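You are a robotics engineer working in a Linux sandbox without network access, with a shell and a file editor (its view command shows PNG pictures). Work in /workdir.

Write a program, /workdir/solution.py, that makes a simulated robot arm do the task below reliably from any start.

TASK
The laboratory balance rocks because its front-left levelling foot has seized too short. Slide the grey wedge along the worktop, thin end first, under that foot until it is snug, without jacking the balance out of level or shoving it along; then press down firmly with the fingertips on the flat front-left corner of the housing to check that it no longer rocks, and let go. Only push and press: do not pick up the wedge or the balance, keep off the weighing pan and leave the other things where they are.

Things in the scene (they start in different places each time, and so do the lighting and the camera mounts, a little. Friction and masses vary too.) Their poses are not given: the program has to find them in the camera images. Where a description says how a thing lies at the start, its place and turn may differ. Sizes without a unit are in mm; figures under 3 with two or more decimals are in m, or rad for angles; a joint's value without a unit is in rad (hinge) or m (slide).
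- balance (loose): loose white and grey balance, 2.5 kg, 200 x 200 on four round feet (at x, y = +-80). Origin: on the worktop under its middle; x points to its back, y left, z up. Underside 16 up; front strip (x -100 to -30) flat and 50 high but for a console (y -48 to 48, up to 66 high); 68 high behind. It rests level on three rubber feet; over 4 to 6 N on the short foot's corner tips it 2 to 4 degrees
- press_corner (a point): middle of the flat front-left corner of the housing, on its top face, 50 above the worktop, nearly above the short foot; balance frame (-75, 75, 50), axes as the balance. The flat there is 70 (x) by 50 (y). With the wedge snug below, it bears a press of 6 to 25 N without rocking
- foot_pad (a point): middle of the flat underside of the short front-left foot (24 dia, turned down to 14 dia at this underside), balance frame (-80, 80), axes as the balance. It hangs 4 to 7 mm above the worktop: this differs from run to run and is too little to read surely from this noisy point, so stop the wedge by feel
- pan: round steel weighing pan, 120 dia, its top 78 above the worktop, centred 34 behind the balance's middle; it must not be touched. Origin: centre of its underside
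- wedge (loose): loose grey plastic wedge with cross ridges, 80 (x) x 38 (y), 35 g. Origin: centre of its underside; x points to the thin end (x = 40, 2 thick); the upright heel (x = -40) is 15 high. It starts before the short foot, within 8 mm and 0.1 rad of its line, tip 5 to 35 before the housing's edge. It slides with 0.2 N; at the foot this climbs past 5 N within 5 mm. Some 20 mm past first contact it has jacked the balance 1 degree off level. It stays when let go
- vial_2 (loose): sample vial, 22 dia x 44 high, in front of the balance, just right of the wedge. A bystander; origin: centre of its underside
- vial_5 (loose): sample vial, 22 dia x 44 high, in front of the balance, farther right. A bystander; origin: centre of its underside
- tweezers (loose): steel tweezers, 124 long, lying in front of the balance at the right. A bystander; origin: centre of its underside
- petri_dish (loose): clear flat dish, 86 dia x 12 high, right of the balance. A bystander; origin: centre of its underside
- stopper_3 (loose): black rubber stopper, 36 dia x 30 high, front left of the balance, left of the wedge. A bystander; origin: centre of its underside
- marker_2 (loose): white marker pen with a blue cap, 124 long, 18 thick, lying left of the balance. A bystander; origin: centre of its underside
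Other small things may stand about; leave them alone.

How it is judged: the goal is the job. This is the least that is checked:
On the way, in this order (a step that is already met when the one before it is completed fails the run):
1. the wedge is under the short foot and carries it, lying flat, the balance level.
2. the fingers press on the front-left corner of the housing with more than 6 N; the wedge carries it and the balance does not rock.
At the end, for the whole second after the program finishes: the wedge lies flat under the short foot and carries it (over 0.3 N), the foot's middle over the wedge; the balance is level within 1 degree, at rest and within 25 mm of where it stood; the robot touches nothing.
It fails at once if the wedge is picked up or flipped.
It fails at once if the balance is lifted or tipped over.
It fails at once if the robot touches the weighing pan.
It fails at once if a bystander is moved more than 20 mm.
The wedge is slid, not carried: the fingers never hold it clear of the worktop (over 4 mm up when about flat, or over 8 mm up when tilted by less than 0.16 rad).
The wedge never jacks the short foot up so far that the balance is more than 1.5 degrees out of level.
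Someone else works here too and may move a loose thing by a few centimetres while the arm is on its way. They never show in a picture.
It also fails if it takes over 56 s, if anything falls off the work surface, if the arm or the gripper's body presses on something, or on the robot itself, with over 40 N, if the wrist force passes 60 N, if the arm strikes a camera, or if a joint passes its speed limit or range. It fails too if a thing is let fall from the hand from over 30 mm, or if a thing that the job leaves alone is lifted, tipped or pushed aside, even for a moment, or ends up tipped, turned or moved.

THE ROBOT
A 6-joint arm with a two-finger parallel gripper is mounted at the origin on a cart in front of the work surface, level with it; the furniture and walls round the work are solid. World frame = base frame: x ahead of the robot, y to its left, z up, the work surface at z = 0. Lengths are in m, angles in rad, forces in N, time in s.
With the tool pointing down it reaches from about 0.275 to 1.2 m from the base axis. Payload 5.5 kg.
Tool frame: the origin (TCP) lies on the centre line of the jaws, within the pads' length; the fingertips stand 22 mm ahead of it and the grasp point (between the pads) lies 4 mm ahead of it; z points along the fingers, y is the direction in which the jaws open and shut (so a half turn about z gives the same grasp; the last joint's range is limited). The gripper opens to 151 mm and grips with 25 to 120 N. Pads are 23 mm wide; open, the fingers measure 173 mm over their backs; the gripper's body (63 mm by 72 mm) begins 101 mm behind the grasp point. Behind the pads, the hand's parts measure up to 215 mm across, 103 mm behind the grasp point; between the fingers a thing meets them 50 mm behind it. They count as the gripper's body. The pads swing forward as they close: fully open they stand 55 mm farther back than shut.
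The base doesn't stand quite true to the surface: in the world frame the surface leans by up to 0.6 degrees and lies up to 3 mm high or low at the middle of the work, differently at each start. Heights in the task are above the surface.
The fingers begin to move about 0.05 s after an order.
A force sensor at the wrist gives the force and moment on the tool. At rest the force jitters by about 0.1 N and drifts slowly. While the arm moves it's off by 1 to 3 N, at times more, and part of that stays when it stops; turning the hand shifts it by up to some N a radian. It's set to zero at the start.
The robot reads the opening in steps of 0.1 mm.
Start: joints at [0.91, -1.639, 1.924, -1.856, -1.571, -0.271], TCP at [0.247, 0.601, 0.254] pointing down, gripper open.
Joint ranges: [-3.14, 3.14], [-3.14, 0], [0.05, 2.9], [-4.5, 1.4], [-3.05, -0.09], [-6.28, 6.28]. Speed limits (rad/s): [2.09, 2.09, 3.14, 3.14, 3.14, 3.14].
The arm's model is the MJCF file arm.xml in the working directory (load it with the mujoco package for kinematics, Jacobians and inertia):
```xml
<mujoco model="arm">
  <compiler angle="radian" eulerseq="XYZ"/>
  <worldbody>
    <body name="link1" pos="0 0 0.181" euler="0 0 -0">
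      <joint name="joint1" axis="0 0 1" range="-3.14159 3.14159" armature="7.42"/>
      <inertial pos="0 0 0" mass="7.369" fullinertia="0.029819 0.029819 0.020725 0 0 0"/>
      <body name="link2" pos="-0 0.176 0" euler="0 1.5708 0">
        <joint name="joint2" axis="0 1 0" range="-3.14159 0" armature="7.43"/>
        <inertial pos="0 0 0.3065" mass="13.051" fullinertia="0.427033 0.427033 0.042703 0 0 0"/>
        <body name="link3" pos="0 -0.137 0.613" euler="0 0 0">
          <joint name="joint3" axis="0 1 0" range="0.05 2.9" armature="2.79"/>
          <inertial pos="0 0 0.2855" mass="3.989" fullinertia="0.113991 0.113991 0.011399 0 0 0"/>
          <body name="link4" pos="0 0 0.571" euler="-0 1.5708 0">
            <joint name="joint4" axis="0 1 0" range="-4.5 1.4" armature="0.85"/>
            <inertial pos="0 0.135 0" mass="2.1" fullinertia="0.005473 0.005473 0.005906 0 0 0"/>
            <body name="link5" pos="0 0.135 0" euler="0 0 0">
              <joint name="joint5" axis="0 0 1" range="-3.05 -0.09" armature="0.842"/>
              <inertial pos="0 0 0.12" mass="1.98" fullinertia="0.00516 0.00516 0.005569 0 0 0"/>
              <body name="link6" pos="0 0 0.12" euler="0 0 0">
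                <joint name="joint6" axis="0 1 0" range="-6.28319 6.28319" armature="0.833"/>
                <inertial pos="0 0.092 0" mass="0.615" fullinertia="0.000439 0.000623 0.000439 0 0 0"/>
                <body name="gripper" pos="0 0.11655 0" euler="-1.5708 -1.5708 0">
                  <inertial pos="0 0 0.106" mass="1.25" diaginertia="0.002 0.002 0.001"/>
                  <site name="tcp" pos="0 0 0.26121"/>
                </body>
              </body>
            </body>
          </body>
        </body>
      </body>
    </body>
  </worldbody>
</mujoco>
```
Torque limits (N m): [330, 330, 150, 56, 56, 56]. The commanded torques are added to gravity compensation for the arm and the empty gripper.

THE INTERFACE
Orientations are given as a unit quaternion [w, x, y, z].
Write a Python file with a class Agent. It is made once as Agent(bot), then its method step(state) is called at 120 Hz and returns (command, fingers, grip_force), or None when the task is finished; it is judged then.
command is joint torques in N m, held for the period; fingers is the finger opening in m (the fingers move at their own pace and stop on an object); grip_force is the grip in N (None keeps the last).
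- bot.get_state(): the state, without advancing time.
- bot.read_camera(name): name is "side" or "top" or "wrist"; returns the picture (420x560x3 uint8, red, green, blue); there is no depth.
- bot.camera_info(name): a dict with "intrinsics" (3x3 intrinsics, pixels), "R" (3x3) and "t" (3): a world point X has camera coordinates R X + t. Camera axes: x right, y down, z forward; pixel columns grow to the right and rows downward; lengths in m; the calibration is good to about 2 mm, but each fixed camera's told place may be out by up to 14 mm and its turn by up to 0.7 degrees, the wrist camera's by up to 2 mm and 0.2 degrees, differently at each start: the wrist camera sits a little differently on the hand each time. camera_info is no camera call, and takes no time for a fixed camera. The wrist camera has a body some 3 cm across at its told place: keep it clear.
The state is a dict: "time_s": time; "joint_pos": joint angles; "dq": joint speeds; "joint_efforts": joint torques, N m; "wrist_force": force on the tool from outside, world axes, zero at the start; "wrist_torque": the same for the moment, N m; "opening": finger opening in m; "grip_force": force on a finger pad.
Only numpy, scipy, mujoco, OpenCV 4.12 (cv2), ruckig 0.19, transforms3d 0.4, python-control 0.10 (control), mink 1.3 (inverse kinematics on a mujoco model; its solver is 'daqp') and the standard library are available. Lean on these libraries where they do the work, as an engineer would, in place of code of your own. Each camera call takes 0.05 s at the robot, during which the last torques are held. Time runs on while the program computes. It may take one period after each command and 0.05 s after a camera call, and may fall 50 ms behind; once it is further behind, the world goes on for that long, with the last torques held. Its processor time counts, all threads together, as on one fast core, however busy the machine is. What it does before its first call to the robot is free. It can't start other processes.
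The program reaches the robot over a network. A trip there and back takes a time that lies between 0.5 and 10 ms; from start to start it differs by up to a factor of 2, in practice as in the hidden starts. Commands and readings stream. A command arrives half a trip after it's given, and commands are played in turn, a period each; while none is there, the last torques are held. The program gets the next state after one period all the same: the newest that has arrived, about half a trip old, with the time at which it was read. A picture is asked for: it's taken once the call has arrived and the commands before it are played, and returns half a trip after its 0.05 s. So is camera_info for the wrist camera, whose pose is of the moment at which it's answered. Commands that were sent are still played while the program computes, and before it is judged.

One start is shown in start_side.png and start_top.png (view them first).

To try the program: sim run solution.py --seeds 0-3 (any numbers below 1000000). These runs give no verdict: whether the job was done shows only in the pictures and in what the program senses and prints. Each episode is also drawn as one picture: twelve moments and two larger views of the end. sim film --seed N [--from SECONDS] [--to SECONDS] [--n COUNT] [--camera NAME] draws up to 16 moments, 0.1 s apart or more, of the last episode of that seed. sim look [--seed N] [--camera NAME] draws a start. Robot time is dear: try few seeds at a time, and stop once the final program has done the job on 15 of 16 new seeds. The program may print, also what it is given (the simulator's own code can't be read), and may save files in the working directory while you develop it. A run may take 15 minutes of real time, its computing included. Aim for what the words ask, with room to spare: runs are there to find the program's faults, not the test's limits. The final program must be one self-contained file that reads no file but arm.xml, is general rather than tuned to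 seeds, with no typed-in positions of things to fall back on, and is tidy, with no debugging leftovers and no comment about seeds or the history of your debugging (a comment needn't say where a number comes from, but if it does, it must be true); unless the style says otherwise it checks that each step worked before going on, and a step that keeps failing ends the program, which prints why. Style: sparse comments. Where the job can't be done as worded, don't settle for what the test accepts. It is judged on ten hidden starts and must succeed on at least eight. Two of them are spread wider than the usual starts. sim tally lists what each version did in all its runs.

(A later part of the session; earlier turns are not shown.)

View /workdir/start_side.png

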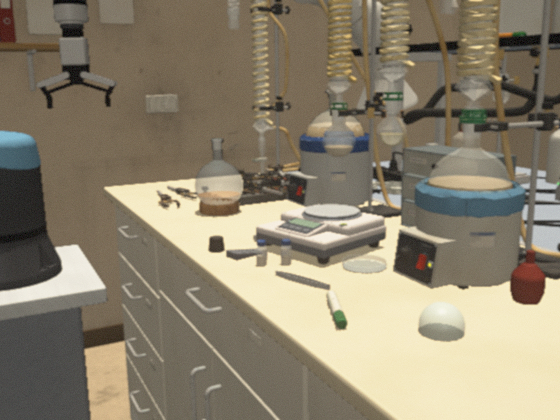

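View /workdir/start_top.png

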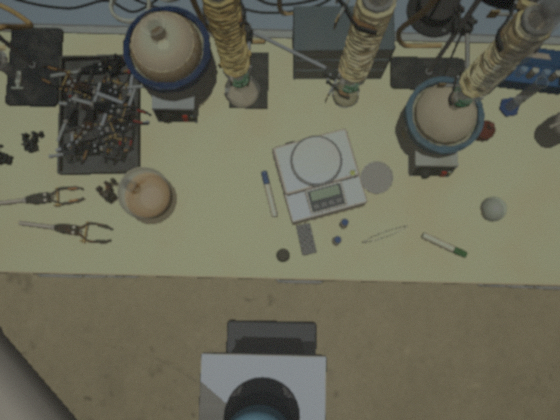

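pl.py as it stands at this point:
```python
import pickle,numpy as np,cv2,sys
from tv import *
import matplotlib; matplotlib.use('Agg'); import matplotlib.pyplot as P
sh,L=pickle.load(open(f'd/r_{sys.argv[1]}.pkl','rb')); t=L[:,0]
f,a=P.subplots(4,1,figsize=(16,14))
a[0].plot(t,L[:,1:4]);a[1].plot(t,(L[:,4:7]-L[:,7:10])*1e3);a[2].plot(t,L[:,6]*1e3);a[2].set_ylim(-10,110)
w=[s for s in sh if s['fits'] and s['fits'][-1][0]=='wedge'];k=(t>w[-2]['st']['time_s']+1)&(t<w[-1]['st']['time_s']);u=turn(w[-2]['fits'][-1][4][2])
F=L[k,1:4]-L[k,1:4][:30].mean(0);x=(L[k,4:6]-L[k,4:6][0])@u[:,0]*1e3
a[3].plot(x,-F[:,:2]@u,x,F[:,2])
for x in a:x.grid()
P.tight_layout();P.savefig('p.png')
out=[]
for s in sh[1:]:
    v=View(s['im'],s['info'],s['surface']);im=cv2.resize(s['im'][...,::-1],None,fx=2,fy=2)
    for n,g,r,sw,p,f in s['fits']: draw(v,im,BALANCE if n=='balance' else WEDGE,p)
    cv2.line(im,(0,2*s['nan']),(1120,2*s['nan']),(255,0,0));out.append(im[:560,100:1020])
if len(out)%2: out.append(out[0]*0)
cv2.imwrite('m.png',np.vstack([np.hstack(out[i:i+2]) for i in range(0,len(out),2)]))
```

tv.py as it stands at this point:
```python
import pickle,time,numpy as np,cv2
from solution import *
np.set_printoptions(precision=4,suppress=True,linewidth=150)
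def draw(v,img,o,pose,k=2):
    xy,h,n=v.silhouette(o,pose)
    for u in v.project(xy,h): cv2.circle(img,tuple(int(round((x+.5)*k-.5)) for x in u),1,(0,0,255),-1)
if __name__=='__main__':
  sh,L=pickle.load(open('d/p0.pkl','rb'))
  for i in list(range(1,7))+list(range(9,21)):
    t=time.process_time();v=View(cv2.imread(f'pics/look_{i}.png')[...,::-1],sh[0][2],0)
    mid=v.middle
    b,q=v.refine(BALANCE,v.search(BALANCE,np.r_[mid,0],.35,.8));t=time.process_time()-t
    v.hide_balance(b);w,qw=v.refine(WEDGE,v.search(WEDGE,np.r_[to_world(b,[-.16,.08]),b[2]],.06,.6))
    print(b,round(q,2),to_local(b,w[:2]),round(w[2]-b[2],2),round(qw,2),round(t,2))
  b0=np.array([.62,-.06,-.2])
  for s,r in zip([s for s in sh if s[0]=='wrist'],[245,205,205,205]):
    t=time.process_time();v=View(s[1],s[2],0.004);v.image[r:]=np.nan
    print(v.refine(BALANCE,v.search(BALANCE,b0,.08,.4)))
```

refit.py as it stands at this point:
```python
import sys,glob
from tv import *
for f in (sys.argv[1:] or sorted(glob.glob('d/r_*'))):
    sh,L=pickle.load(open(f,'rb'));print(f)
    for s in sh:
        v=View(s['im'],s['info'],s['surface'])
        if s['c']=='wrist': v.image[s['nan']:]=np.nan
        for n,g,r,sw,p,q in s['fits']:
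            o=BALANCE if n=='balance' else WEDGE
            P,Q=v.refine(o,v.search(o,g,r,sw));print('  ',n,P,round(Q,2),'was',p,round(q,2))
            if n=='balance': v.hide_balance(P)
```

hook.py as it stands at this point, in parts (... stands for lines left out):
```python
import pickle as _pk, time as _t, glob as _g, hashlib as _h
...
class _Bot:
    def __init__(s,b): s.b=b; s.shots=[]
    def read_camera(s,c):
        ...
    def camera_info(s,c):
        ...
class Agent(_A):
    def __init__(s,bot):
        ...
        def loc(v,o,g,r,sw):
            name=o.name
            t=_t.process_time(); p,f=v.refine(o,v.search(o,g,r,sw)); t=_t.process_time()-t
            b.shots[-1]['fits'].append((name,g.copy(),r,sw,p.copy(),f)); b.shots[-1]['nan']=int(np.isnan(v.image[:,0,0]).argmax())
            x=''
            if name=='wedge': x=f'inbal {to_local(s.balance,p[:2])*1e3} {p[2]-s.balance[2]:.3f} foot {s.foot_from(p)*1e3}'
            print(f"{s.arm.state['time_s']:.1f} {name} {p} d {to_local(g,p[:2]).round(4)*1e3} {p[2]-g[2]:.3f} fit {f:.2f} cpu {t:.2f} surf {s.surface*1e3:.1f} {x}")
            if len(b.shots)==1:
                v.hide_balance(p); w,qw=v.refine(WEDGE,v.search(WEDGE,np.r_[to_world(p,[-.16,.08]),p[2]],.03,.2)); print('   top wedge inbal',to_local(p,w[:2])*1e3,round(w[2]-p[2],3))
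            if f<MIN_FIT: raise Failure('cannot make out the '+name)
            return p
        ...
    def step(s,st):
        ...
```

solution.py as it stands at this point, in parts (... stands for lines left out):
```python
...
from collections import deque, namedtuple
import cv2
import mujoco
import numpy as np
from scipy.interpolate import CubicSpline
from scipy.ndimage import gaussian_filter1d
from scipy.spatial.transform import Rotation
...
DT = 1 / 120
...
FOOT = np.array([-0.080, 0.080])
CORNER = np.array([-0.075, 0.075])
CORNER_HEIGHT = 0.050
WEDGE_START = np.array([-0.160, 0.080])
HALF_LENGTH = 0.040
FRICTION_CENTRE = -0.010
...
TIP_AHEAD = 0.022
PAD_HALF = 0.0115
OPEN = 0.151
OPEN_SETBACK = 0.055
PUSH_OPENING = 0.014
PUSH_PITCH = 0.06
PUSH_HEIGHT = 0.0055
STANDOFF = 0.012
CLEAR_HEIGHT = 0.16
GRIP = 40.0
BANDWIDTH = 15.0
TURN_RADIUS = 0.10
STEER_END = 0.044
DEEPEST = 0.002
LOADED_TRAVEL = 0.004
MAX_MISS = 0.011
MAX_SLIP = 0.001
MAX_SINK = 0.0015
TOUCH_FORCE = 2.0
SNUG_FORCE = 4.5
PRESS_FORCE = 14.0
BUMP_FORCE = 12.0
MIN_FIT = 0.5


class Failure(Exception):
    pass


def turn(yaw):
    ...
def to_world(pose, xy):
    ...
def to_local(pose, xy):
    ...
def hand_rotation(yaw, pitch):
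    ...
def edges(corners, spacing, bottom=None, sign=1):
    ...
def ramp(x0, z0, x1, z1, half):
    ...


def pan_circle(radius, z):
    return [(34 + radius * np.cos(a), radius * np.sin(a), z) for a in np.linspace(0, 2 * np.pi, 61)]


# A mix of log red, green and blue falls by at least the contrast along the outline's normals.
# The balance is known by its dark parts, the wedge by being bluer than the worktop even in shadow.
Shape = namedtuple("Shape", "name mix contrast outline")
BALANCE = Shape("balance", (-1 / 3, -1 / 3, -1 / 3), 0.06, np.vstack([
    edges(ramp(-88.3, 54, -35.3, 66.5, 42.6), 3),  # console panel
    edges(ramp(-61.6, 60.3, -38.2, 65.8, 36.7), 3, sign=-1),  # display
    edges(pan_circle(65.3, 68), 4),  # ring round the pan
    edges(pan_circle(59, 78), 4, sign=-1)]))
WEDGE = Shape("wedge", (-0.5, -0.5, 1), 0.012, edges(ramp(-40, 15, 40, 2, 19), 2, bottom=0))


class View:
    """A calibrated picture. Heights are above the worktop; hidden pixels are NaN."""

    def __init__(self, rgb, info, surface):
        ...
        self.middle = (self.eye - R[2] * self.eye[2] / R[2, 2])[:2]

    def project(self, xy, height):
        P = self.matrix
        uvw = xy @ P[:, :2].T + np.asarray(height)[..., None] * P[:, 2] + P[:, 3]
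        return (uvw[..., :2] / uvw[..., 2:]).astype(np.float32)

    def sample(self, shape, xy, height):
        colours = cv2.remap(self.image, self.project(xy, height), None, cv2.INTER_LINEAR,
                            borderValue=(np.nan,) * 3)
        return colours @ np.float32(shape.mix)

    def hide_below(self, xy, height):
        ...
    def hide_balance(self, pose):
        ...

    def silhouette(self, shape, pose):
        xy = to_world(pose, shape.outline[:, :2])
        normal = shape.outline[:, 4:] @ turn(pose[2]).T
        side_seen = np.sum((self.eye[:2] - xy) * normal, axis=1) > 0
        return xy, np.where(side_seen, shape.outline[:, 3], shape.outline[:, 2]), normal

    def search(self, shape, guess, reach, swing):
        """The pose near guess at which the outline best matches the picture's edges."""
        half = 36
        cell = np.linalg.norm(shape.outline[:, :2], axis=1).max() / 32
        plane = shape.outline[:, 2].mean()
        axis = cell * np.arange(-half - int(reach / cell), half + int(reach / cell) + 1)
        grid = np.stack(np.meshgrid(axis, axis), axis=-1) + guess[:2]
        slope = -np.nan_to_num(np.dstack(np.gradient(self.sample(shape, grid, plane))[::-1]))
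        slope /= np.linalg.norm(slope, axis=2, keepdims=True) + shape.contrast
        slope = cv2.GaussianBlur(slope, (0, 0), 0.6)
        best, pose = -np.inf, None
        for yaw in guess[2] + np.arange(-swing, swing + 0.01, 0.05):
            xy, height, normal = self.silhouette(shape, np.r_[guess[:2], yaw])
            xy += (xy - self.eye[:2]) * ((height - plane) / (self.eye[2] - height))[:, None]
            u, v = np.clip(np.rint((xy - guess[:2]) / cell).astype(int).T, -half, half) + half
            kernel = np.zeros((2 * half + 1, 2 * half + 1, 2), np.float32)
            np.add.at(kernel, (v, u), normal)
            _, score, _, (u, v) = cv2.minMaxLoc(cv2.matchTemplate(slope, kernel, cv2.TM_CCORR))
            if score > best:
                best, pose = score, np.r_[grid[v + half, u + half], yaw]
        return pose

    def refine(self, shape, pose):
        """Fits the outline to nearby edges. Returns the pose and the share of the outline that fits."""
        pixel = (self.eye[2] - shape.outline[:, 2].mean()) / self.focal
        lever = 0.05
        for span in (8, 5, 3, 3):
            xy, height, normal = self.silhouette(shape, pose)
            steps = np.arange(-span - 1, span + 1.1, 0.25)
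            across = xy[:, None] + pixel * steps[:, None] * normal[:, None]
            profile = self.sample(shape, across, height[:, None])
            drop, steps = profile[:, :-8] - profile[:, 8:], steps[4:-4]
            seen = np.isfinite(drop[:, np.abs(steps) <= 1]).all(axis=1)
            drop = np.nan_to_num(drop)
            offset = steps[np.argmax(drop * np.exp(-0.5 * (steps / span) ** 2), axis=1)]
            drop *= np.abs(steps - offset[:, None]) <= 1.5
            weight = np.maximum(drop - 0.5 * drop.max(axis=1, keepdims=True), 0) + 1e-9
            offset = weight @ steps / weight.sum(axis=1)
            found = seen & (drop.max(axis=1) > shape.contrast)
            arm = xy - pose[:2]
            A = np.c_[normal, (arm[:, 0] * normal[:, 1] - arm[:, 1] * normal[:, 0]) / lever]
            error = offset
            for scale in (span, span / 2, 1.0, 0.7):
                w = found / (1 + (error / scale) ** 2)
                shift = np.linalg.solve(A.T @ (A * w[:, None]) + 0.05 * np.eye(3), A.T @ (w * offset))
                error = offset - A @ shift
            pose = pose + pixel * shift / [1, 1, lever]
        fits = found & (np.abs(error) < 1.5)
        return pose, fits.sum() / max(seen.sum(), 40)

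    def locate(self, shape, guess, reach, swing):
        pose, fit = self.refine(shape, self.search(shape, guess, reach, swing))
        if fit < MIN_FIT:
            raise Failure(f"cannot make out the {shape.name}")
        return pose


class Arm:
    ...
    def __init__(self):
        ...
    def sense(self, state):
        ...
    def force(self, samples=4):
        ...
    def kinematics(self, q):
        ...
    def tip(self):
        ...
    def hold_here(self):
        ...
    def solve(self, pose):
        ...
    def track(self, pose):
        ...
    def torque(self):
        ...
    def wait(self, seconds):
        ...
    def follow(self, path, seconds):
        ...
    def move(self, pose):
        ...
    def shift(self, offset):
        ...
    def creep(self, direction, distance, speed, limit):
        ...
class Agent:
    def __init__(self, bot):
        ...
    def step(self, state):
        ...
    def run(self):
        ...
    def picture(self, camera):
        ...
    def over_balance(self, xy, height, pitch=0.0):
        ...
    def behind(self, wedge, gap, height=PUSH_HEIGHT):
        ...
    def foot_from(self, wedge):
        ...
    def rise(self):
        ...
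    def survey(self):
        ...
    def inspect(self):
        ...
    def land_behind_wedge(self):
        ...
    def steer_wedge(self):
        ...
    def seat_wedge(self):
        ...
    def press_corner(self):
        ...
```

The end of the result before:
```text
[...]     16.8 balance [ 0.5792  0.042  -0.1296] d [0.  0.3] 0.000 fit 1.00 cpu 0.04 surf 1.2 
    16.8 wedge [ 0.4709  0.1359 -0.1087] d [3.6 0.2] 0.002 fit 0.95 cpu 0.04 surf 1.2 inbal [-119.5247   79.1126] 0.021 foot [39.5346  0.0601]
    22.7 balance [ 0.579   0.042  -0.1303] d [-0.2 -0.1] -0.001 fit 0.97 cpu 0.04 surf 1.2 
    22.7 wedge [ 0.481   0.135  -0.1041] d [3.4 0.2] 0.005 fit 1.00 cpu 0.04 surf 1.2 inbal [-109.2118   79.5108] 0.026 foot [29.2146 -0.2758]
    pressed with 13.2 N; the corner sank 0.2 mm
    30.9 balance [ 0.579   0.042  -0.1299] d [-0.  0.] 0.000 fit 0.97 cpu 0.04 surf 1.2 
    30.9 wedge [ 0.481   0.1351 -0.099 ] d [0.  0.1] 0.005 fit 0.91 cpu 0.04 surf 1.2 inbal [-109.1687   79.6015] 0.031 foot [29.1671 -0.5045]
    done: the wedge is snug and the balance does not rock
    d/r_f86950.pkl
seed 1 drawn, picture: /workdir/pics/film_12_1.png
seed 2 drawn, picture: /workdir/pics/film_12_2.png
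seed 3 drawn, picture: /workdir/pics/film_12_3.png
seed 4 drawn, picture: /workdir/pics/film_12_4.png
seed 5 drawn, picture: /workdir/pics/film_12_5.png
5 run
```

```bash
cd /workdir; python pl.py f86950; python - <<'E'
import pickle,numpy as np,cv2
out=[]
for n,i in [('1efb2b',3),('f86950',3),('f86950',6),('030c11',3),('84f02b',3),('f86950',2)]:
    s=pickle.load(open(f'd/r_{n}.pkl','rb'))[0][i];im=s['im'][:230,130:430]
    f=np.log(cv2.GaussianBlur(im.astype('f4'),(0,0),.8)+6); c=f[...,2]-.5*(f[...,0]+f[...,1])
    c=np.clip(128+(c-np.median(c))*700,0,255).astype('u1')
    out.append(np.hstack([im[...,::-1],cv2.cvtColor(c,cv2.COLOR_GRAY2BGR)]))
cv2.imwrite('z.png',cv2.resize(np.vstack([np.hstack(out[i:i+2]) for i in (0,2,4)]),None,fx=1.5,fy=1.5))
E
```

View /workdir/z.png

View /workdir/pics/film_12_5.png

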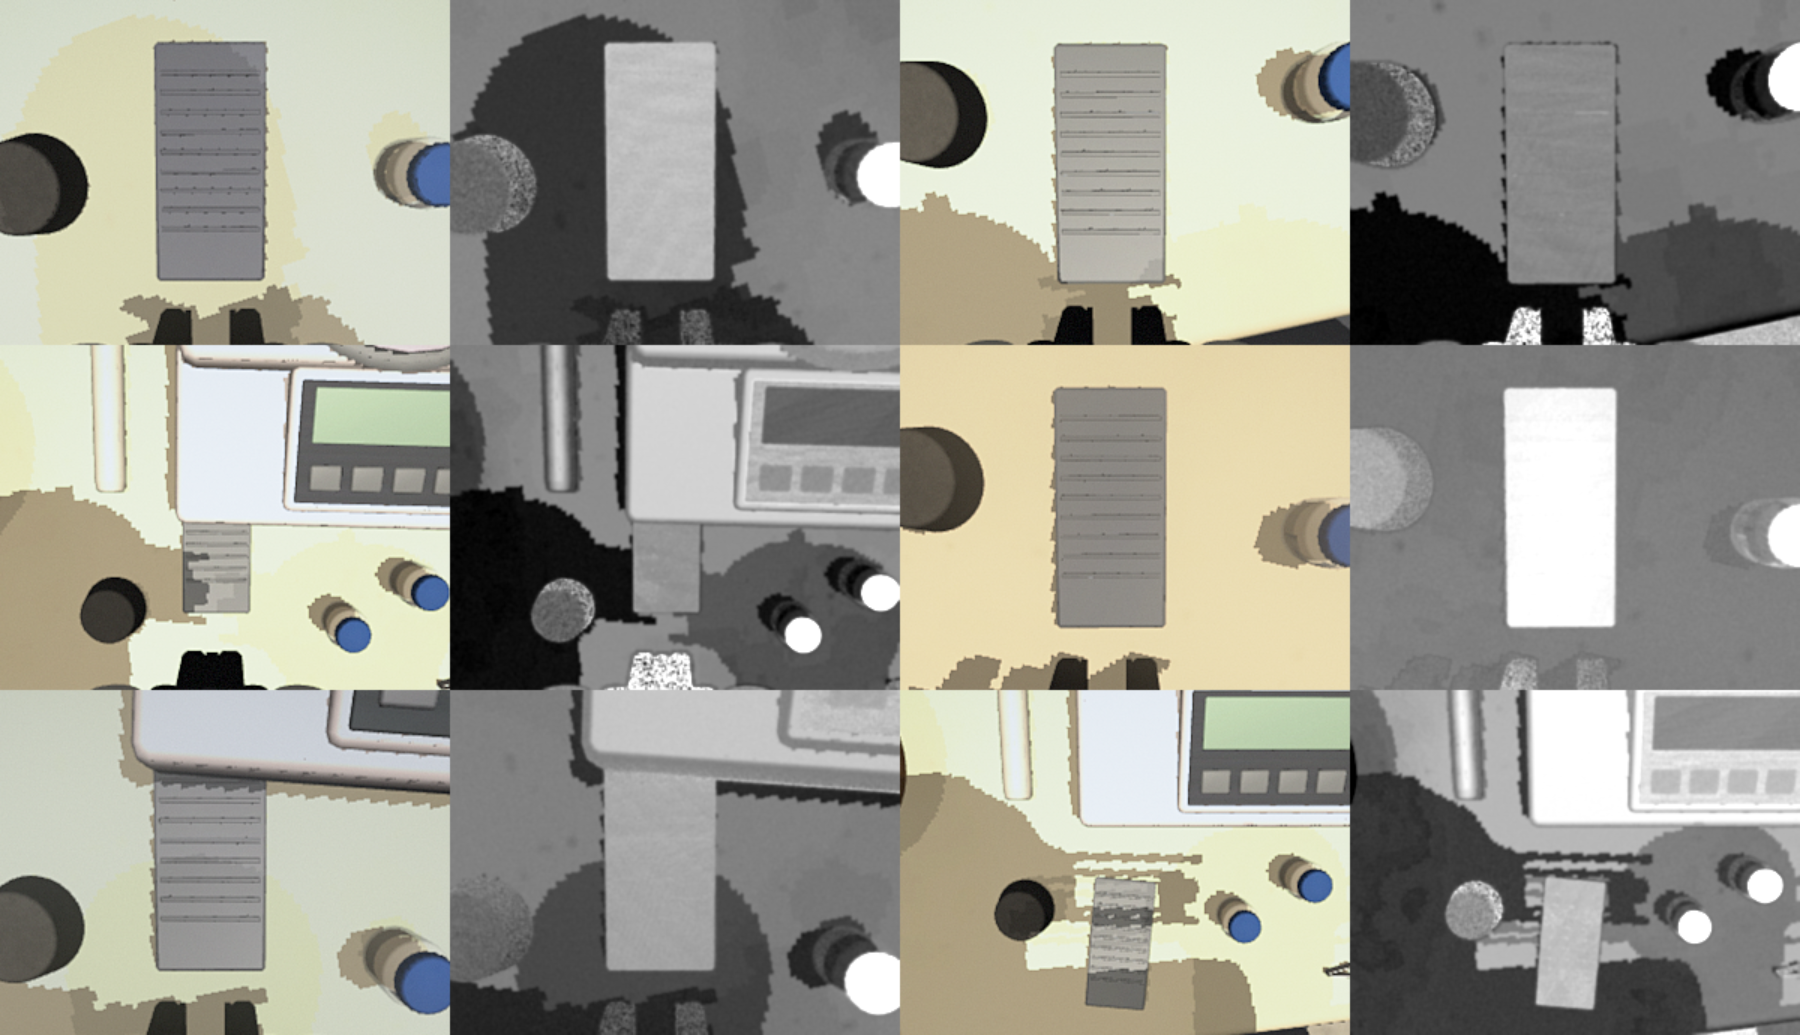

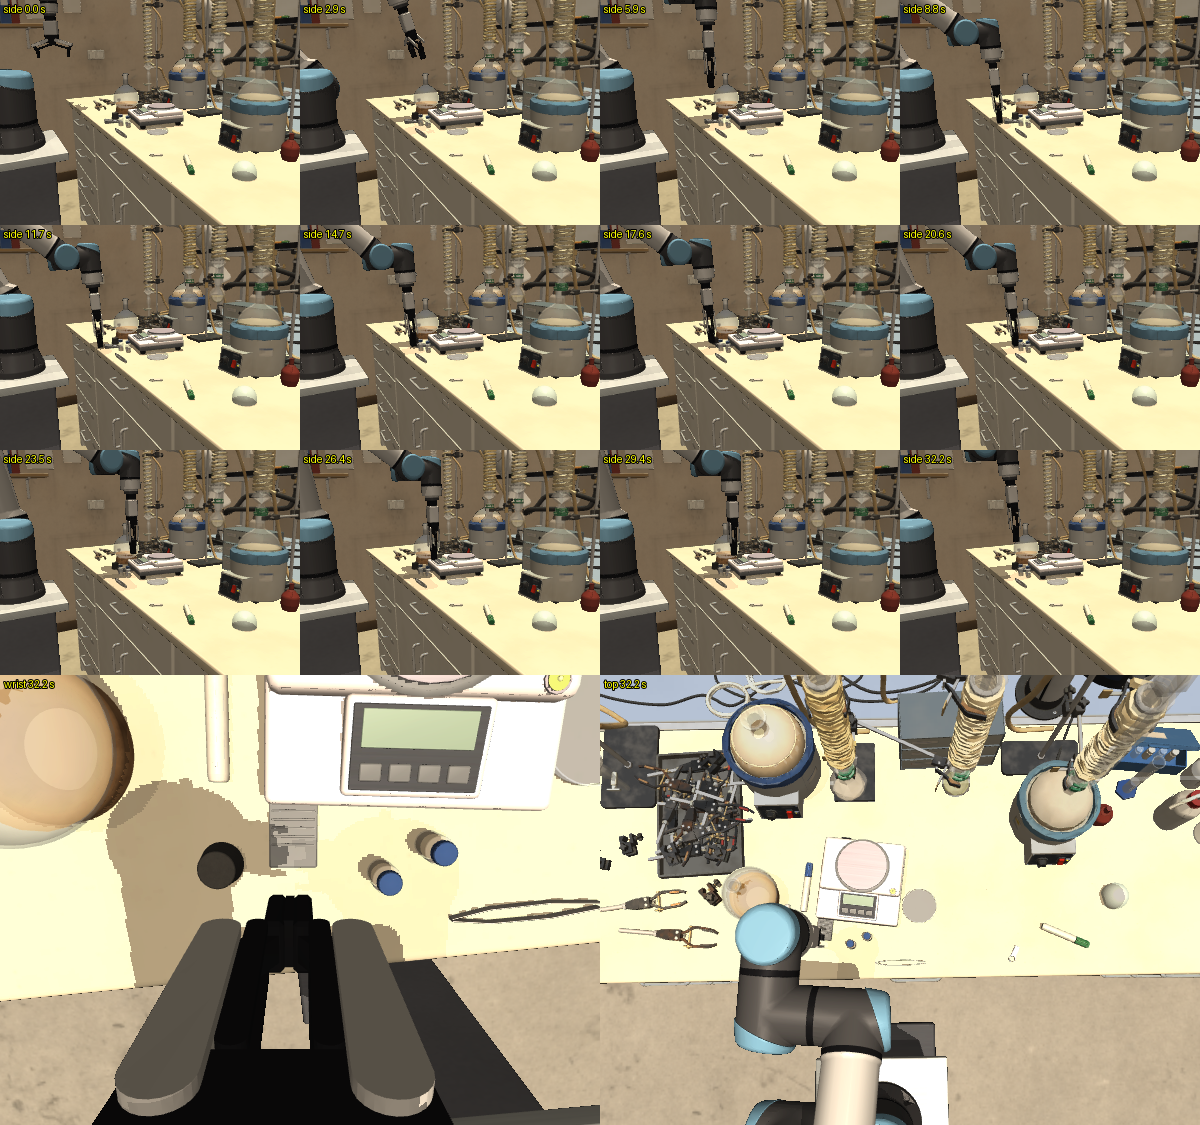

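```bash
cd /workdir; cat > cmp.py <<'E'
import sys,glob,os
from tv import *
out=[]
fs=sorted(glob.glob('d/r_*'),key=os.path.getmtime)[-int(sys.argv[1]):]
for f in fs:
    sh,L=pickle.load(open(f,'rb'));row=[]
    g=np.stack(np.meshgrid(np.arange(-.03,-.25,-.0011),np.arange(.2,-.1,-.0011),indexing='ij'),-1)
    for s in (sh[0],sh[2],sh[-1]):
        v=View(s['im'],s['info'],s['surface']);b=s['fits'][0][4]
        row.append(cv2.remap(s['im'][...,::-1].copy(),v.project(to_world(b,g),0.03),None,cv2.INTER_LINEAR))
    out.append(np.hstack(row));cv2.putText(out[-1],f[4:10],(5,15),0,.5,(0,0,255))
    s=sh[2];v=View(s['im'],s['info'],0);xy,h,n=v.silhouette(WEDGE,s['fits'][1][4])
    S=lambda k:cv2.remap(v.image,v.project(xy+k*n,h)[None],None,1)[0]
    print(f,np.median(S(-.004)-S(.007),0))
if len(out)%2: out.append(out[0]*0)
cv2.imwrite('z.png',np.vstack([np.hstack(out[i:i+2]) for i in range(0,len(out),2)]))
E
python cmp.py 8
```

View /workdir/z.png

```text
d/r_549c50.pkl [-0.569  -0.4859 -0.3176]
d/r_84f02b.pkl [-0.3413 -0.357  -0.2153]
d/r_de2d46.pkl [-0.3634 -0.347  -0.2172]
d/r_234988.pkl [-0.4443 -0.404  -0.2209]
d/r_722f1f.pkl [-0.5672 -0.5046 -0.3472]
d/r_030c11.pkl [-0.4528 -0.4137 -0.2476]
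d/r_1efb2b.pkl [-0.5045 -0.4771 -0.286 ]
d/r_f86950.pkl [-0.3855 -0.3802 -0.2423]
```

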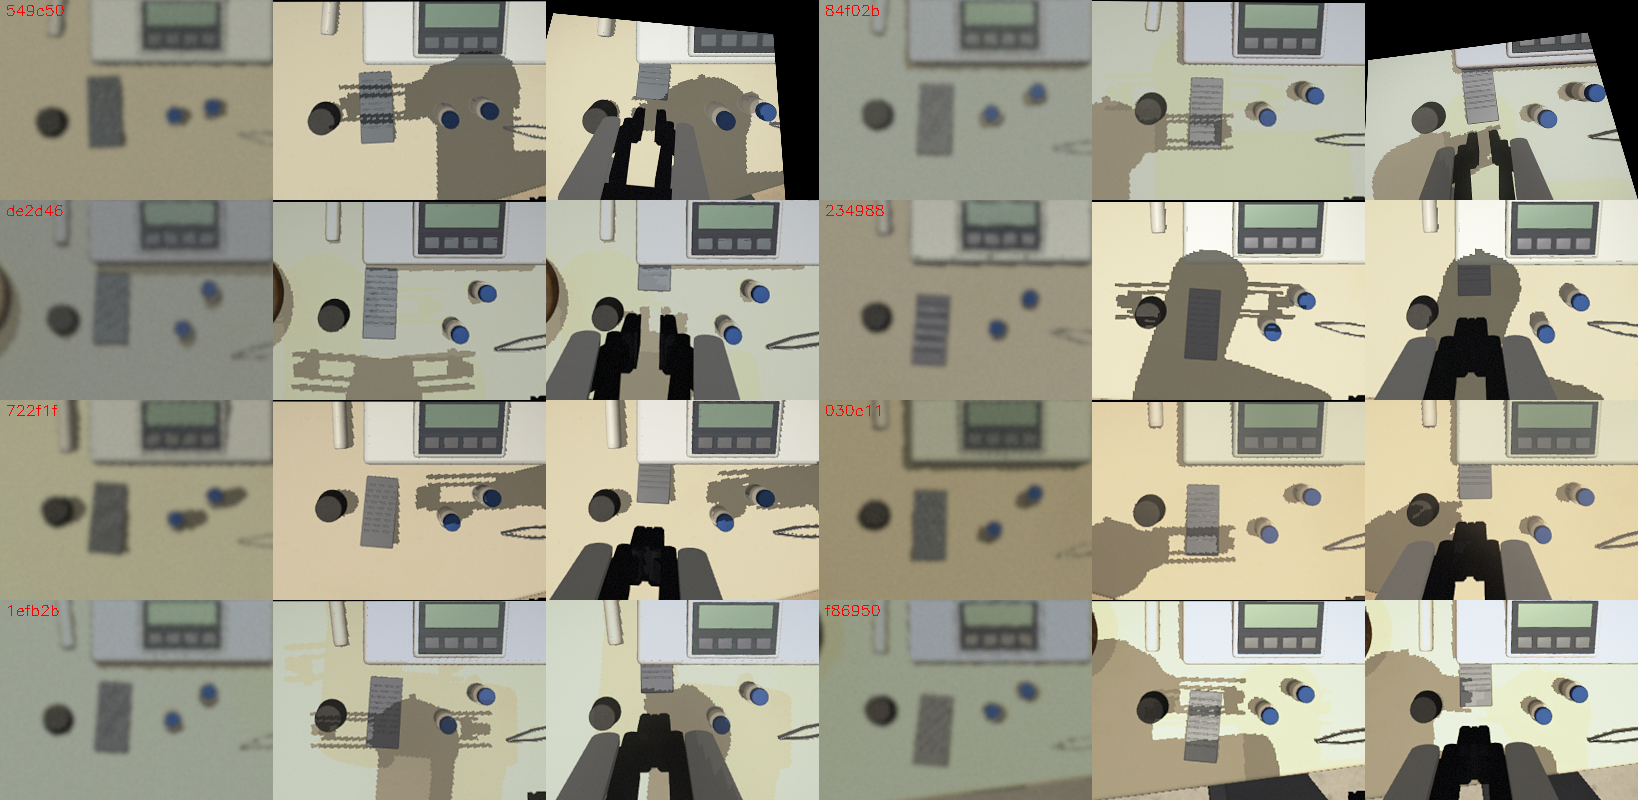

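```bash
cd /workdir; python - <<'E'
s=open('solution.py').read()
s=s.replace('''# The balance is known by its dark parts, the wedge by being bluer than the worktop even in shadow.
Shape = namedtuple("Shape", "name mix contrast outline")
BALANCE = Shape("balance", (-1 / 3, -1 / 3, -1 / 3), 0.06, np.vstack([''','''# Mixes are tried in turn: blueness hardly changes in shadow, but some light washes it out.
Shape = namedtuple("Shape", "name mixes contrast outline")
DARK = np.float32([-1, -1, -1]) / 3
BLUE = np.float32([-0.2, -0.8, 1])
BALANCE = Shape("balance", [DARK], 0.06, np.vstack([''')
s=s.replace('''WEDGE = Shape("wedge", (-0.5, -0.5, 1), 0.012, edges(''','''WEDGE = Shape("wedge", [BLUE + 0.08 * DARK, BLUE + 0.3 * DARK, 0.3 * DARK], 0.012,
              edges(''')
s=s.replace("def sample(self, shape, xy","def sample(self, mix, xy").replace("colours @ np.float32(shape.mix)","colours @ mix").replace("self.sample(shape,","self.sample(mix,")
s=s.replace("def search(self, shape, guess","def search(self, shape, mix, guess").replace("def refine(self, shape, pose","def refine(self, shape, mix, pose")
s=s.replace('''        pose, fit = self.refine(shape, self.search(shape, guess, reach, swing))
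        if fit < MIN_FIT:
            raise Failure(f"cannot make out the {shape.name}")
        return pose
''','''        pose, fit = self.match(shape, guess, reach, swing)
        if fit < MIN_FIT:
            raise Failure(f"cannot make out the {shape.name}")
        return pose
''')
s=s.replace('''    def locate(''','''    def match(self, shape, guess, reach, swing):
        results = []
        for mix in shape.mixes:
            results.append(self.refine(shape, mix, self.search(shape, mix, guess, reach, swing)))
            if results[-1][1] > GOOD_FIT:
                break
        return max(results, key=lambda result: result[1])

    def locate(''')
s=s.replace("MIN_FIT = 0.5","MIN_FIT = 0.55\nGOOD_FIT = 0.9")
open('solution.py','w').write(s)
s=open('hook.py').read()
s=s.replace("v.refine(o,v.search(o,g,r,sw))","v.match(o,g,r,sw)").replace("v.refine(WEDGE,v.search(WEDGE,np.r_[to_world(p,[-.16,.08]),p[2]],.03,.2))","v.match(WEDGE,np.r_[to_world(p,[-.16,.08]),p[2]],.03,.2)")
open('hook.py','w').write(s)
E
cat > refit.py <<'E'
import sys,glob
from tv import *
for f in (sys.argv[1:] or sorted(glob.glob('d/r_*'))):
    sh,L=pickle.load(open(f,'rb'));print(f)
    for s in sh:
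        v=View(s['im'],s['info'],s['surface'])
        if s['c']=='wrist': v.image[s['nan']:]=np.nan
        for n,g,r,sw,p,q in s['fits']:
            if n=='balance': b=p; continue
            if n!='wedge': continue
            v.hide_balance(b);o=WEDGE;t=''
            for m in o.mixes:
                P,Q=v.refine(o,m,v.search(o,m,g,r,sw));d=to_local(p,P[:2])*1e3;t+=f' | {Q:.2f} {d[0]:5.1f} {d[1]:5.1f} {P[2]-p[2]:6.3f}'
            print(f'  {q:.2f}',t)
E
python refit.py
(cat solution.py hook.py; cat <<'E'
def _run(self):
    try:
        yield from self.survey()
        yield from self.land_behind_wedge()
    except Failure as e: print('FAIL',e)
Agent.run=_run
E
) > dev.py; sim run dev.py --seeds 7-14 | grep -v -e drawn -e peaks; sim run dev.py --seeds 16-19 | grep -v -e drawn -e peaks; python cmp.py 12
```

View /workdir/z.png

```text
d/r_030c11.pkl
  1.00  | 1.00  -0.0   0.0  0.000 | 1.00  -0.0   0.1  0.000 | 0.97   0.1   0.1  0.003
  0.94  | 0.94  -0.0   0.0  0.000 | 0.97  -0.0   0.1  0.001 | 0.94  -0.0   0.1 -0.000
  1.00  | 1.00  -0.1   0.1  0.000 | 1.00  -0.3   0.2 -0.001 | 0.92  -0.6   0.3 -0.000
  1.00  | 1.00  -0.1   0.1  0.000 | 1.00  -0.3   0.2  0.001 | 0.95  -0.6   0.4  0.000
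  1.00  | 1.00  -0.1   0.1  0.001 | 1.00  -0.3   0.2  0.002 | 0.93  -0.6   0.3 -0.002
d/r_1efb2b.pkl
  1.00  | 1.00  -0.0  -0.0 -0.000 | 1.00  -0.0  -0.0 -0.000 | 1.00  -0.0  -0.0 -0.001
  0.81  | 0.90   0.0  -0.0 -0.000 | 0.93   0.0  -0.1 -0.001 | 0.96   0.0  -0.1 -0.001
  1.00  | 1.00  -0.1  -0.0  0.000 | 1.00  -0.3  -0.1  0.000 | 1.00  -0.7  -0.1 -0.001
  1.00  | 1.00  -0.1   0.0  0.003 | 1.00  -0.3  -0.1  0.002 | 1.00  -0.6  -0.2 -0.002
  1.00  | 1.00  -0.1  -0.0  0.001 | 1.00  -0.2  -0.1  0.002 | 1.00  -0.4  -0.1  0.004
d/r_234988.pkl
  1.00  | 1.00   0.0  -0.0 -0.000 | 1.00   0.0   0.0 -0.000 | 1.00   0.0   0.0  0.000
  1.00  | 1.00   0.0  -0.0 -0.000 | 1.00   0.0  -0.0 -0.001 | 1.00   0.1  -0.0 -0.002
  1.00  | 1.00  -0.0   0.0  0.001 | 1.00  -0.1   0.0  0.002 | 1.00  -0.3   0.1  0.004
  1.00  | 1.00  -0.1   0.0  0.000 | 1.00  -0.1   0.0  0.001 | 1.00  -0.3   0.1  0.001
  1.00  | 1.00  -0.1  -0.0 -0.000 | 1.00  -0.1   0.0  0.001 | 1.00  -0.3   0.0  0.001
d/r_549c50.pkl
  1.00  | 1.00   0.0  -0.0  0.000 | 1.00   0.0  -0.1  0.001 | 0.87   0.0  -0.4  0.005
  1.00  | 1.00  -0.1  -0.0 -0.001 | 1.00  -0.2  -0.1 -0.003 | 0.78  -0.5  -0.2 -0.006
  0.98  | 1.00  -0.1  -0.1 -0.003 | 0.98  -0.2  -0.2 -0.007 | 0.66  -0.7  -0.2 -0.005
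d/r_722f1f.pkl
  1.00  | 1.00   0.0  -0.0 -0.001 | 1.00   0.0  -0.2 -0.002 | 0.86   0.1  -0.3 -0.000
  0.95  | 0.97  -0.0  -0.0 -0.000 | 0.97  -0.0  -0.1 -0.001 | 0.92  -0.1  -0.1 -0.002
  1.00  | 1.00  -0.1  -0.0 -0.001 | 1.00  -0.3  -0.2 -0.004 | 0.81  -0.5  -0.6 -0.010
  1.00  | 1.00  -0.1  -0.0 -0.001 | 1.00  -0.3  -0.2 -0.003 | 0.88  -0.5  -0.4 -0.006
  1.00  | 1.00  -0.1  -0.0 -0.000 | 1.00  -0.2  -0.1 -0.001 | 0.88  -0.5  -0.4 -0.006
d/r_84f02b.pkl
  1.00  | 1.00  -0.1   0.1 -0.000 | 1.00  -0.3   0.2 -0.001 | 0.95  -0.4   0.2 -0.001
  1.00  | 1.00  -0.1   0.1 -0.000 | 1.00  -0.2   0.2 -0.001 | 0.66 -28.9   0.1  0.002
  1.00  | 1.00  -0.1   0.1 -0.000 | 0.78 -28.9   0.2  0.002 | 0.66 -28.9  -0.0  0.005
d/r_de2d46.pkl
  1.00  | 1.00  -0.1  -0.0  0.001 | 1.00  -0.4  -0.1  0.001 | 1.00  -0.6  -0.1  0.001
  0.99  | 1.00  -0.1  -0.0 -0.000 | 1.00  -0.1  -0.0 -0.000 | 1.00  -0.1  -0.0 -0.001
  1.00  | 1.00  -0.2  -0.1 -0.001 | 1.00  -0.4  -0.1 -0.001 | 1.00  -0.7  -0.1 -0.003
  1.00  | 1.00  -0.2  -0.1 -0.001 | 1.00  -0.4  -0.2 -0.003 | 1.00  -0.7  -0.3 -0.003
d/r_f86950.pkl
  0.99  | 1.00  -0.1   0.1  0.004 | 1.00  -0.1   0.1  0.006 | 0.93  -0.2   0.2  0.010
  0.90  | 0.95   0.0  -0.0 -0.000 | 0.97   0.0   0.0 -0.000 | 0.88  -0.1   0.0 -0.001
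  0.95  | 1.00  -0.1  -0.0 -0.001 | 1.00  -0.3  -0.0 -0.000 | 1.00  -0.7  -0.1 -0.000
  1.00  | 1.00  -0.1  -0.1 -0.004 | 1.00  -0.3  -0.1 -0.001 | 1.00  -0.7  -0.2 -0.001
  0.91  | 0.97  -0.2  -0.1 -0.003 | 1.00  -0.4  -0.2 -0.005 | 0.98  -0.7  -0.4 -0.011
seed 7: ran (12.11 s, 0.16 s of it while the program computed)
  printed:
    0.3 balance [ 0.5859 -0.0251 -0.1613] d [63.3 48.3] -0.161 fit 0.92 cpu 0.32 surf 0.0 
       top wedge inbal [-165.5602   86.1736] 0.061
    3.6 balance [ 0.5822 -0.0245 -0.1641] d [-3.8  0. ] -0.003 fit 0.98 cpu 0.08 surf 0.0 
    4.9 balance [ 0.5827 -0.0245 -0.1623] d [0.6 0.1] 0.002 fit 1.00 cpu 0.04 surf 0.0 
    4.9 wedge [ 0.4328  0.088  -0.0962] d [-6.2  6.8] 0.066 fit 1.00 cpu 0.12 surf 0.0 inbal [-166.1756   86.8148] 0.066 foot [ 85.5368 -12.4953]
    10.3 wedge [ 0.4337  0.0881 -0.0971] d [0.9 0.2] -0.001 fit 1.00 cpu 0.02 surf 2.0 inbal [-165.312    87.0342] 0.065 foot [ 84.6722 -12.5795]
    d/r_86f6d4.pkl
seed 8: ran (12.02 s, 0.13 s of it while the program computed)
  printed:
    0.3 balance [0.6112 0.0014 0.1698] d [71.7 66.3] 0.170 fit 0.86 cpu 0.25 surf 0.0 
       top wedge inbal [-148.5209   78.3585] -0.025
    3.2 balance [0.6099 0.009  0.1717] d [-0.   7.7] 0.002 fit 0.99 cpu 0.07 surf 0.0 
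    4.5 balance [0.6104 0.0091 0.1729] d [0.5 0. ] 0.001 fit 1.00 cpu 0.04 surf 0.0 
    4.5 wedge [0.4502 0.0605 0.145 ] d [11.  -1.8] -0.028 fit 1.00 cpu 0.10 surf 0.0 inbal [-148.9633   78.1566] -0.028 foot [68.8851  3.7649]
    10.2 wedge [0.4504 0.0607 0.1475] d [0.3 0.2] 0.003 fit 1.00 cpu 0.02 surf 0.4 inbal [-148.6869   78.3912] -0.025 foot [68.624   3.3503]
    d/r_dc7df8.pkl
seed 9: ran (12.31 s, 0.18 s of it while the program computed)
  printed:
    0.3 balance [ 0.6227 -0.147   0.1647] d [  78.3 -118.5] 0.165 fit 0.89 cpu 0.25 surf 0.0 
       top wedge inbal [-153.4701   87.1166] 0.083
    3.5 balance [ 0.6097 -0.1525  0.1679] d [-13.7  -3.3] 0.003 fit 0.98 cpu 0.07 surf 0.0 
    4.8 balance [ 0.61   -0.1523  0.1682] d [0.3 0.1] 0.000 fit 1.00 cpu 0.03 surf 0.0 
    4.8 wedge [ 0.4442 -0.0927  0.2502] d [6.6 6.6] 0.082 fit 1.00 cpu 0.10 surf 0.0 inbal [-153.448    86.5943] 0.082 foot [ 72.6611 -12.5879]
    10.5 wedge [ 0.444  -0.0926  0.2506] d [-0.1  0.1] 0.000 fit 1.00 cpu 0.03 surf 0.7 inbal [-153.5961   86.7293] 0.082 foot [ 72.7933 -12.7594]
    d/r_ee3570.pkl
seed 10: ran (12.08 s, 0.2 s of it while the program computed)
  printed:
    0.3 balance [ 0.5826 -0.1653 -0.217 ] d [ 56.3 -99. ] -0.217 fit 0.88 cpu 0.25 surf 0.0 
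       top wedge inbal [-160.0174   74.5221] 0.066
    3.7 balance [ 0.5838 -0.1681 -0.2082] d [ 1.8 -2.4] 0.009 fit 0.99 cpu 0.07 surf 0.0 
    5.0 balance [ 0.5837 -0.1681 -0.208 ] d [-0. -0.] 0.000 fit 1.00 cpu 0.04 surf 0.0 
    5.0 wedge [ 0.4428 -0.0621 -0.1427] d [ 0.2 -5.4] 0.065 fit 1.00 cpu 0.12 surf 0.0 inbal [-159.7759   74.5902] 0.065 foot [79.9589  0.1907]
    10.3 wedge [ 0.4429 -0.0625 -0.1406] d [ 0.2 -0.4] 0.002 fit 0.93 cpu 0.02 surf 2.8 inbal [-159.5439   74.2119] 0.067 foot [79.7532  0.4153]
    d/r_7953ad.pkl
seed 11: ran (13.41 s, 0.14 s of it while the program computed)
  printed:
    0.3 balance [ 0.5717 -0.0891 -0.2851] d [ 34.9 -43.4] -0.285 fit 0.91 cpu 0.26 surf 0.0 
       top wedge inbal [-170.9365   85.1464] -0.072
    3.8 balance [ 0.5862 -0.0889 -0.2831] d [13.8  4.2] 0.002 fit 0.99 cpu 0.07 surf 0.0 
    5.1 balance [ 0.5874 -0.0884 -0.2793] d [1.  0.9] 0.004 fit 1.00 cpu 0.05 surf 0.0 
    5.1 wedge [ 0.4486  0.041  -0.3586] d [-9.1  6.1] -0.079 fit 1.00 cpu 0.14 surf 0.0 inbal [-169.0776   86.0621] -0.079 foot [89.2779  1.0135]
    11.6 wedge [ 0.4483  0.0419 -0.3578] d [-0.6  0.7] 0.001 fit 0.97 cpu 0.02 surf -3.5 inbal [-169.656    86.8033] -0.079 foot [89.9134  0.2491]
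    d/r_e1288a.pkl
seed 12: ran (12.67 s, 0.2 s of it while the program computed)
  printed:
    0.3 balance [ 0.5974 -0.0565 -0.2026] d [62.9 -8.6] -0.203 fit 0.89 cpu 0.24 surf 0.0 
       top wedge inbal [-163.5019   75.398 ] -0.076
    3.7 balance [ 0.5976 -0.0652 -0.1919] d [ 2.  -8.5] 0.011 fit 0.95 cpu 0.06 surf 0.0 
    5.0 balance [ 0.598  -0.0658 -0.1929] d [ 0.5 -0.5] -0.001 fit 1.00 cpu 0.03 surf 0.0 
    5.0 wedge [ 0.4515  0.0404 -0.2708] d [-4.2 -3.8] -0.078 fit 1.00 cpu 0.12 surf 0.0 inbal [-164.1713   76.1658] -0.078 foot [83.6168 10.3794]
    10.9 wedge [ 0.4518  0.0399 -0.2702] d [ 0.4 -0.4] 0.001 fit 1.00 cpu 0.02 surf 0.0 inbal [-163.8059   75.7852] -0.077 foot [83.2296 10.6782]
    d/r_5483cf.pkl
seed 13: ran (12.19 s, 0.24 s of it while the program computed)
  printed:
    0.3 balance [ 0.588   0.0348 -0.1497] d [59.7 68. ] -0.150 fit 0.91 cpu 0.33 surf 0.0 
       top wedge inbal [-173.3535   87.5506] -0.097
    3.6 balance [ 0.5747  0.0248 -0.1434] d [-11.6 -11.9] 0.006 fit 0.99 cpu 0.07 surf 0.0 
    5.0 balance [ 0.575   0.0246 -0.1426] d [ 0.3 -0.1] 0.001 fit 1.00 cpu 0.04 surf 0.0 
    5.0 wedge [ 0.4162  0.1359 -0.2414] d [-13.    7.5] -0.099 fit 1.00 cpu 0.11 surf 0.0 inbal [-173.0111   87.5348] -0.099 foot [93.3007  1.6814]
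    10.4 wedge [ 0.4162  0.1361 -0.2432] d [-0.   0.3] -0.002 fit 1.00 cpu 0.03 surf 2.0 inbal [-173.0067   87.7859] -0.101 foot [93.3185  1.5935]
    d/r_2530c9.pkl
seed 14: ran (12.21 s, 0.12 s of it while the program computed)
  printed:
    0.3 balance [0.6232 0.0129 0.2246] d [76.1 48.1] 0.225 fit 0.88 cpu 0.27 surf 0.0 
       top wedge inbal [-155.4259   80.691 ] 0.043
    3.2 balance [ 0.6245 -0.0018  0.2174] d [ -2.  -14.6] -0.007 fit 0.98 cpu 0.07 surf 0.0 
    4.5 balance [ 0.6248 -0.0018  0.2191] d [ 0.3 -0. ] 0.002 fit 1.00 cpu 0.03 surf 0.0 
    4.5 wedge [0.4561 0.0436 0.2584] d [5.2 0.9] 0.039 fit 1.00 cpu 0.10 surf 0.0 inbal [-154.7949   80.9248] 0.039 foot [74.7009 -3.8605]
    10.4 wedge [0.4561 0.0433 0.2597] d [-0.1 -0.2] 0.001 fit 1.00 cpu 0.03 surf -0.8 inbal [-154.9115   80.6764] 0.041 foot [74.8224 -3.7149]
    d/r_56cffc.pkl
8 run
seed 16: ran (11.85 s, 0.18 s of it while the program computed)
  printed:
    0.3 balance [ 0.6178 -0.1681 -0.09  ] d [ 100.1 -114.1] -0.090 fit 0.90 cpu 0.26 surf 0.0 
       top wedge inbal [-156.3939   72.4695] 0.066
    3.5 balance [ 0.6243 -0.1565 -0.0896] d [ 5.5 12.1] 0.000 fit 0.94 cpu 0.08 surf 0.0 
    4.9 balance [ 0.6246 -0.1574 -0.0919] d [ 0.3 -0.9] -0.002 fit 1.00 cpu 0.04 surf 0.0 
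    4.9 wedge [ 0.4747 -0.0703 -0.0229] d [ 2.8 -7. ] 0.069 fit 1.00 cpu 0.11 surf 0.0 inbal [-157.2458   72.9853] 0.069 foot [77.5457  1.669 ]
    10.1 wedge [ 0.4757 -0.0704 -0.0218] d [ 1.  -0.1] 0.001 fit 1.00 cpu 0.02 surf 3.2 inbal [-156.2621   73.0012] 0.070 foot [76.565   1.6433]
    d/r_ba6fc9.pkl
seed 17: ran (12.09 s, 0.23 s of it while the program computed)
  printed:
    0.3 balance [ 0.6115 -0.0527 -0.0829] d [107.  -14.7] -0.083 fit 0.89 cpu 0.24 surf 0.0 
       top wedge inbal [-168.635    78.3041] 0.029
    3.5 balance [ 0.6268 -0.0617 -0.0824] d [16.  -7.7] 0.000 fit 0.98 cpu 0.04 surf 0.0 
    4.8 balance [ 0.6272 -0.062  -0.0819] d [ 0.4 -0.3] 0.000 fit 1.00 cpu 0.05 surf 0.0 
    4.8 wedge [ 0.4653  0.0303 -0.057 ] d [-8.9 -1.2] 0.025 fit 1.00 cpu 0.14 surf 0.0 inbal [-168.9279   78.8127] 0.025 foot [88.9299 -1.0313]
    10.3 wedge [ 0.4658  0.0305 -0.0574] d [0.6 0.2] -0.000 fit 1.00 cpu 0.02 surf 1.7 inbal [-168.3588   79.012 ] 0.025 foot [88.3565 -1.1795]
    d/r_b887d5.pkl
seed 18: ran (12.41 s, 0.21 s of it while the program computed)
  printed:
    0.3 balance [ 0.6125 -0.044  -0.2519] d [ 75.5 -15.2] -0.252 fit 0.85 cpu 0.23 surf 0.0 
       top wedge inbal [-142.536    80.8202] 0.022
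    3.8 balance [ 0.6074 -0.0541 -0.2538] d [ -2.5 -11. ] -0.002 fit 0.94 cpu 0.06 surf 0.0 
    5.1 balance [ 0.6076 -0.0547 -0.2523] d [ 0.4 -0.6] 0.001 fit 1.00 cpu 0.04 surf 0.0 
    5.1 wedge [ 0.487   0.061  -0.2358] d [14.3  2. ] 0.017 fit 1.00 cpu 0.12 surf 0.0 inbal [-145.7325   81.9559] 0.017 foot [65.6912 -3.0413]
    10.6 wedge [ 0.4873  0.0608 -0.2365] d [ 0.4 -0.2] -0.001 fit 1.00 cpu 0.02 surf 1.5 inbal [-145.3652   81.7946] 0.016 foot [65.3287 -2.8265]
    d/r_7a6a84.pkl
seed 19: ran (12.73 s, 0.23 s of it while the program computed)
  printed:
    0.3 balance [ 0.6581 -0.0844 -0.2598] d [112.  -45.6] -0.260 fit 0.89 cpu 0.24 surf 0.0 
       top wedge inbal [-164.6355   83.6017] 0.004
    3.8 balance [ 0.6485 -0.1    -0.2674] d [ -5.3 -17.5] -0.008 fit 0.99 cpu 0.06 surf 0.0 
    5.1 balance [ 0.6484 -0.1002 -0.2666] d [ 0.  -0.2] 0.001 fit 1.00 cpu 0.05 surf 0.0 
    5.1 wedge [ 0.5112  0.0242 -0.2593] d [-5.2  3.9] 0.007 fit 1.00 cpu 0.14 surf 0.0 inbal [-165.2074   83.8631] 0.007 foot [85.1771 -4.4824]
    10.9 wedge [ 0.5109  0.0241 -0.2577] d [-0.2 -0.2] 0.002 fit 1.00 cpu 0.02 surf 0.2 inbal [-165.3971   83.6827] 0.009 foot [85.3609 -4.443 ]
    d/r_910af8.pkl
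4 run
d/r_7953ad.pkl [-0.4224 -0.4092 -0.2256]
d/r_86f6d4.pkl [-0.57   -0.4829 -0.328 ]
d/r_dc7df8.pkl [-0.2545 -0.2356 -0.1179]
d/r_ee3570.pkl [-0.2457 -0.2637 -0.1281]
d/r_5483cf.pkl [-0.473  -0.4046 -0.2902]
d/r_e1288a.pkl [-0.6216 -0.5591 -0.3634]
d/r_56cffc.pkl [-0.4446 -0.3823 -0.2402]
d/r_2530c9.pkl [-0.4604 -0.427  -0.2546]
d/r_b887d5.pkl [-0.4914 -0.4531 -0.2912]
d/r_7a6a84.pkl [-0.4829 -0.4452 -0.2691]
d/r_ba6fc9.pkl [-0.4455 -0.3789 -0.251 ]
d/r_910af8.pkl [-0.4428 -0.4116 -0.2664]
```

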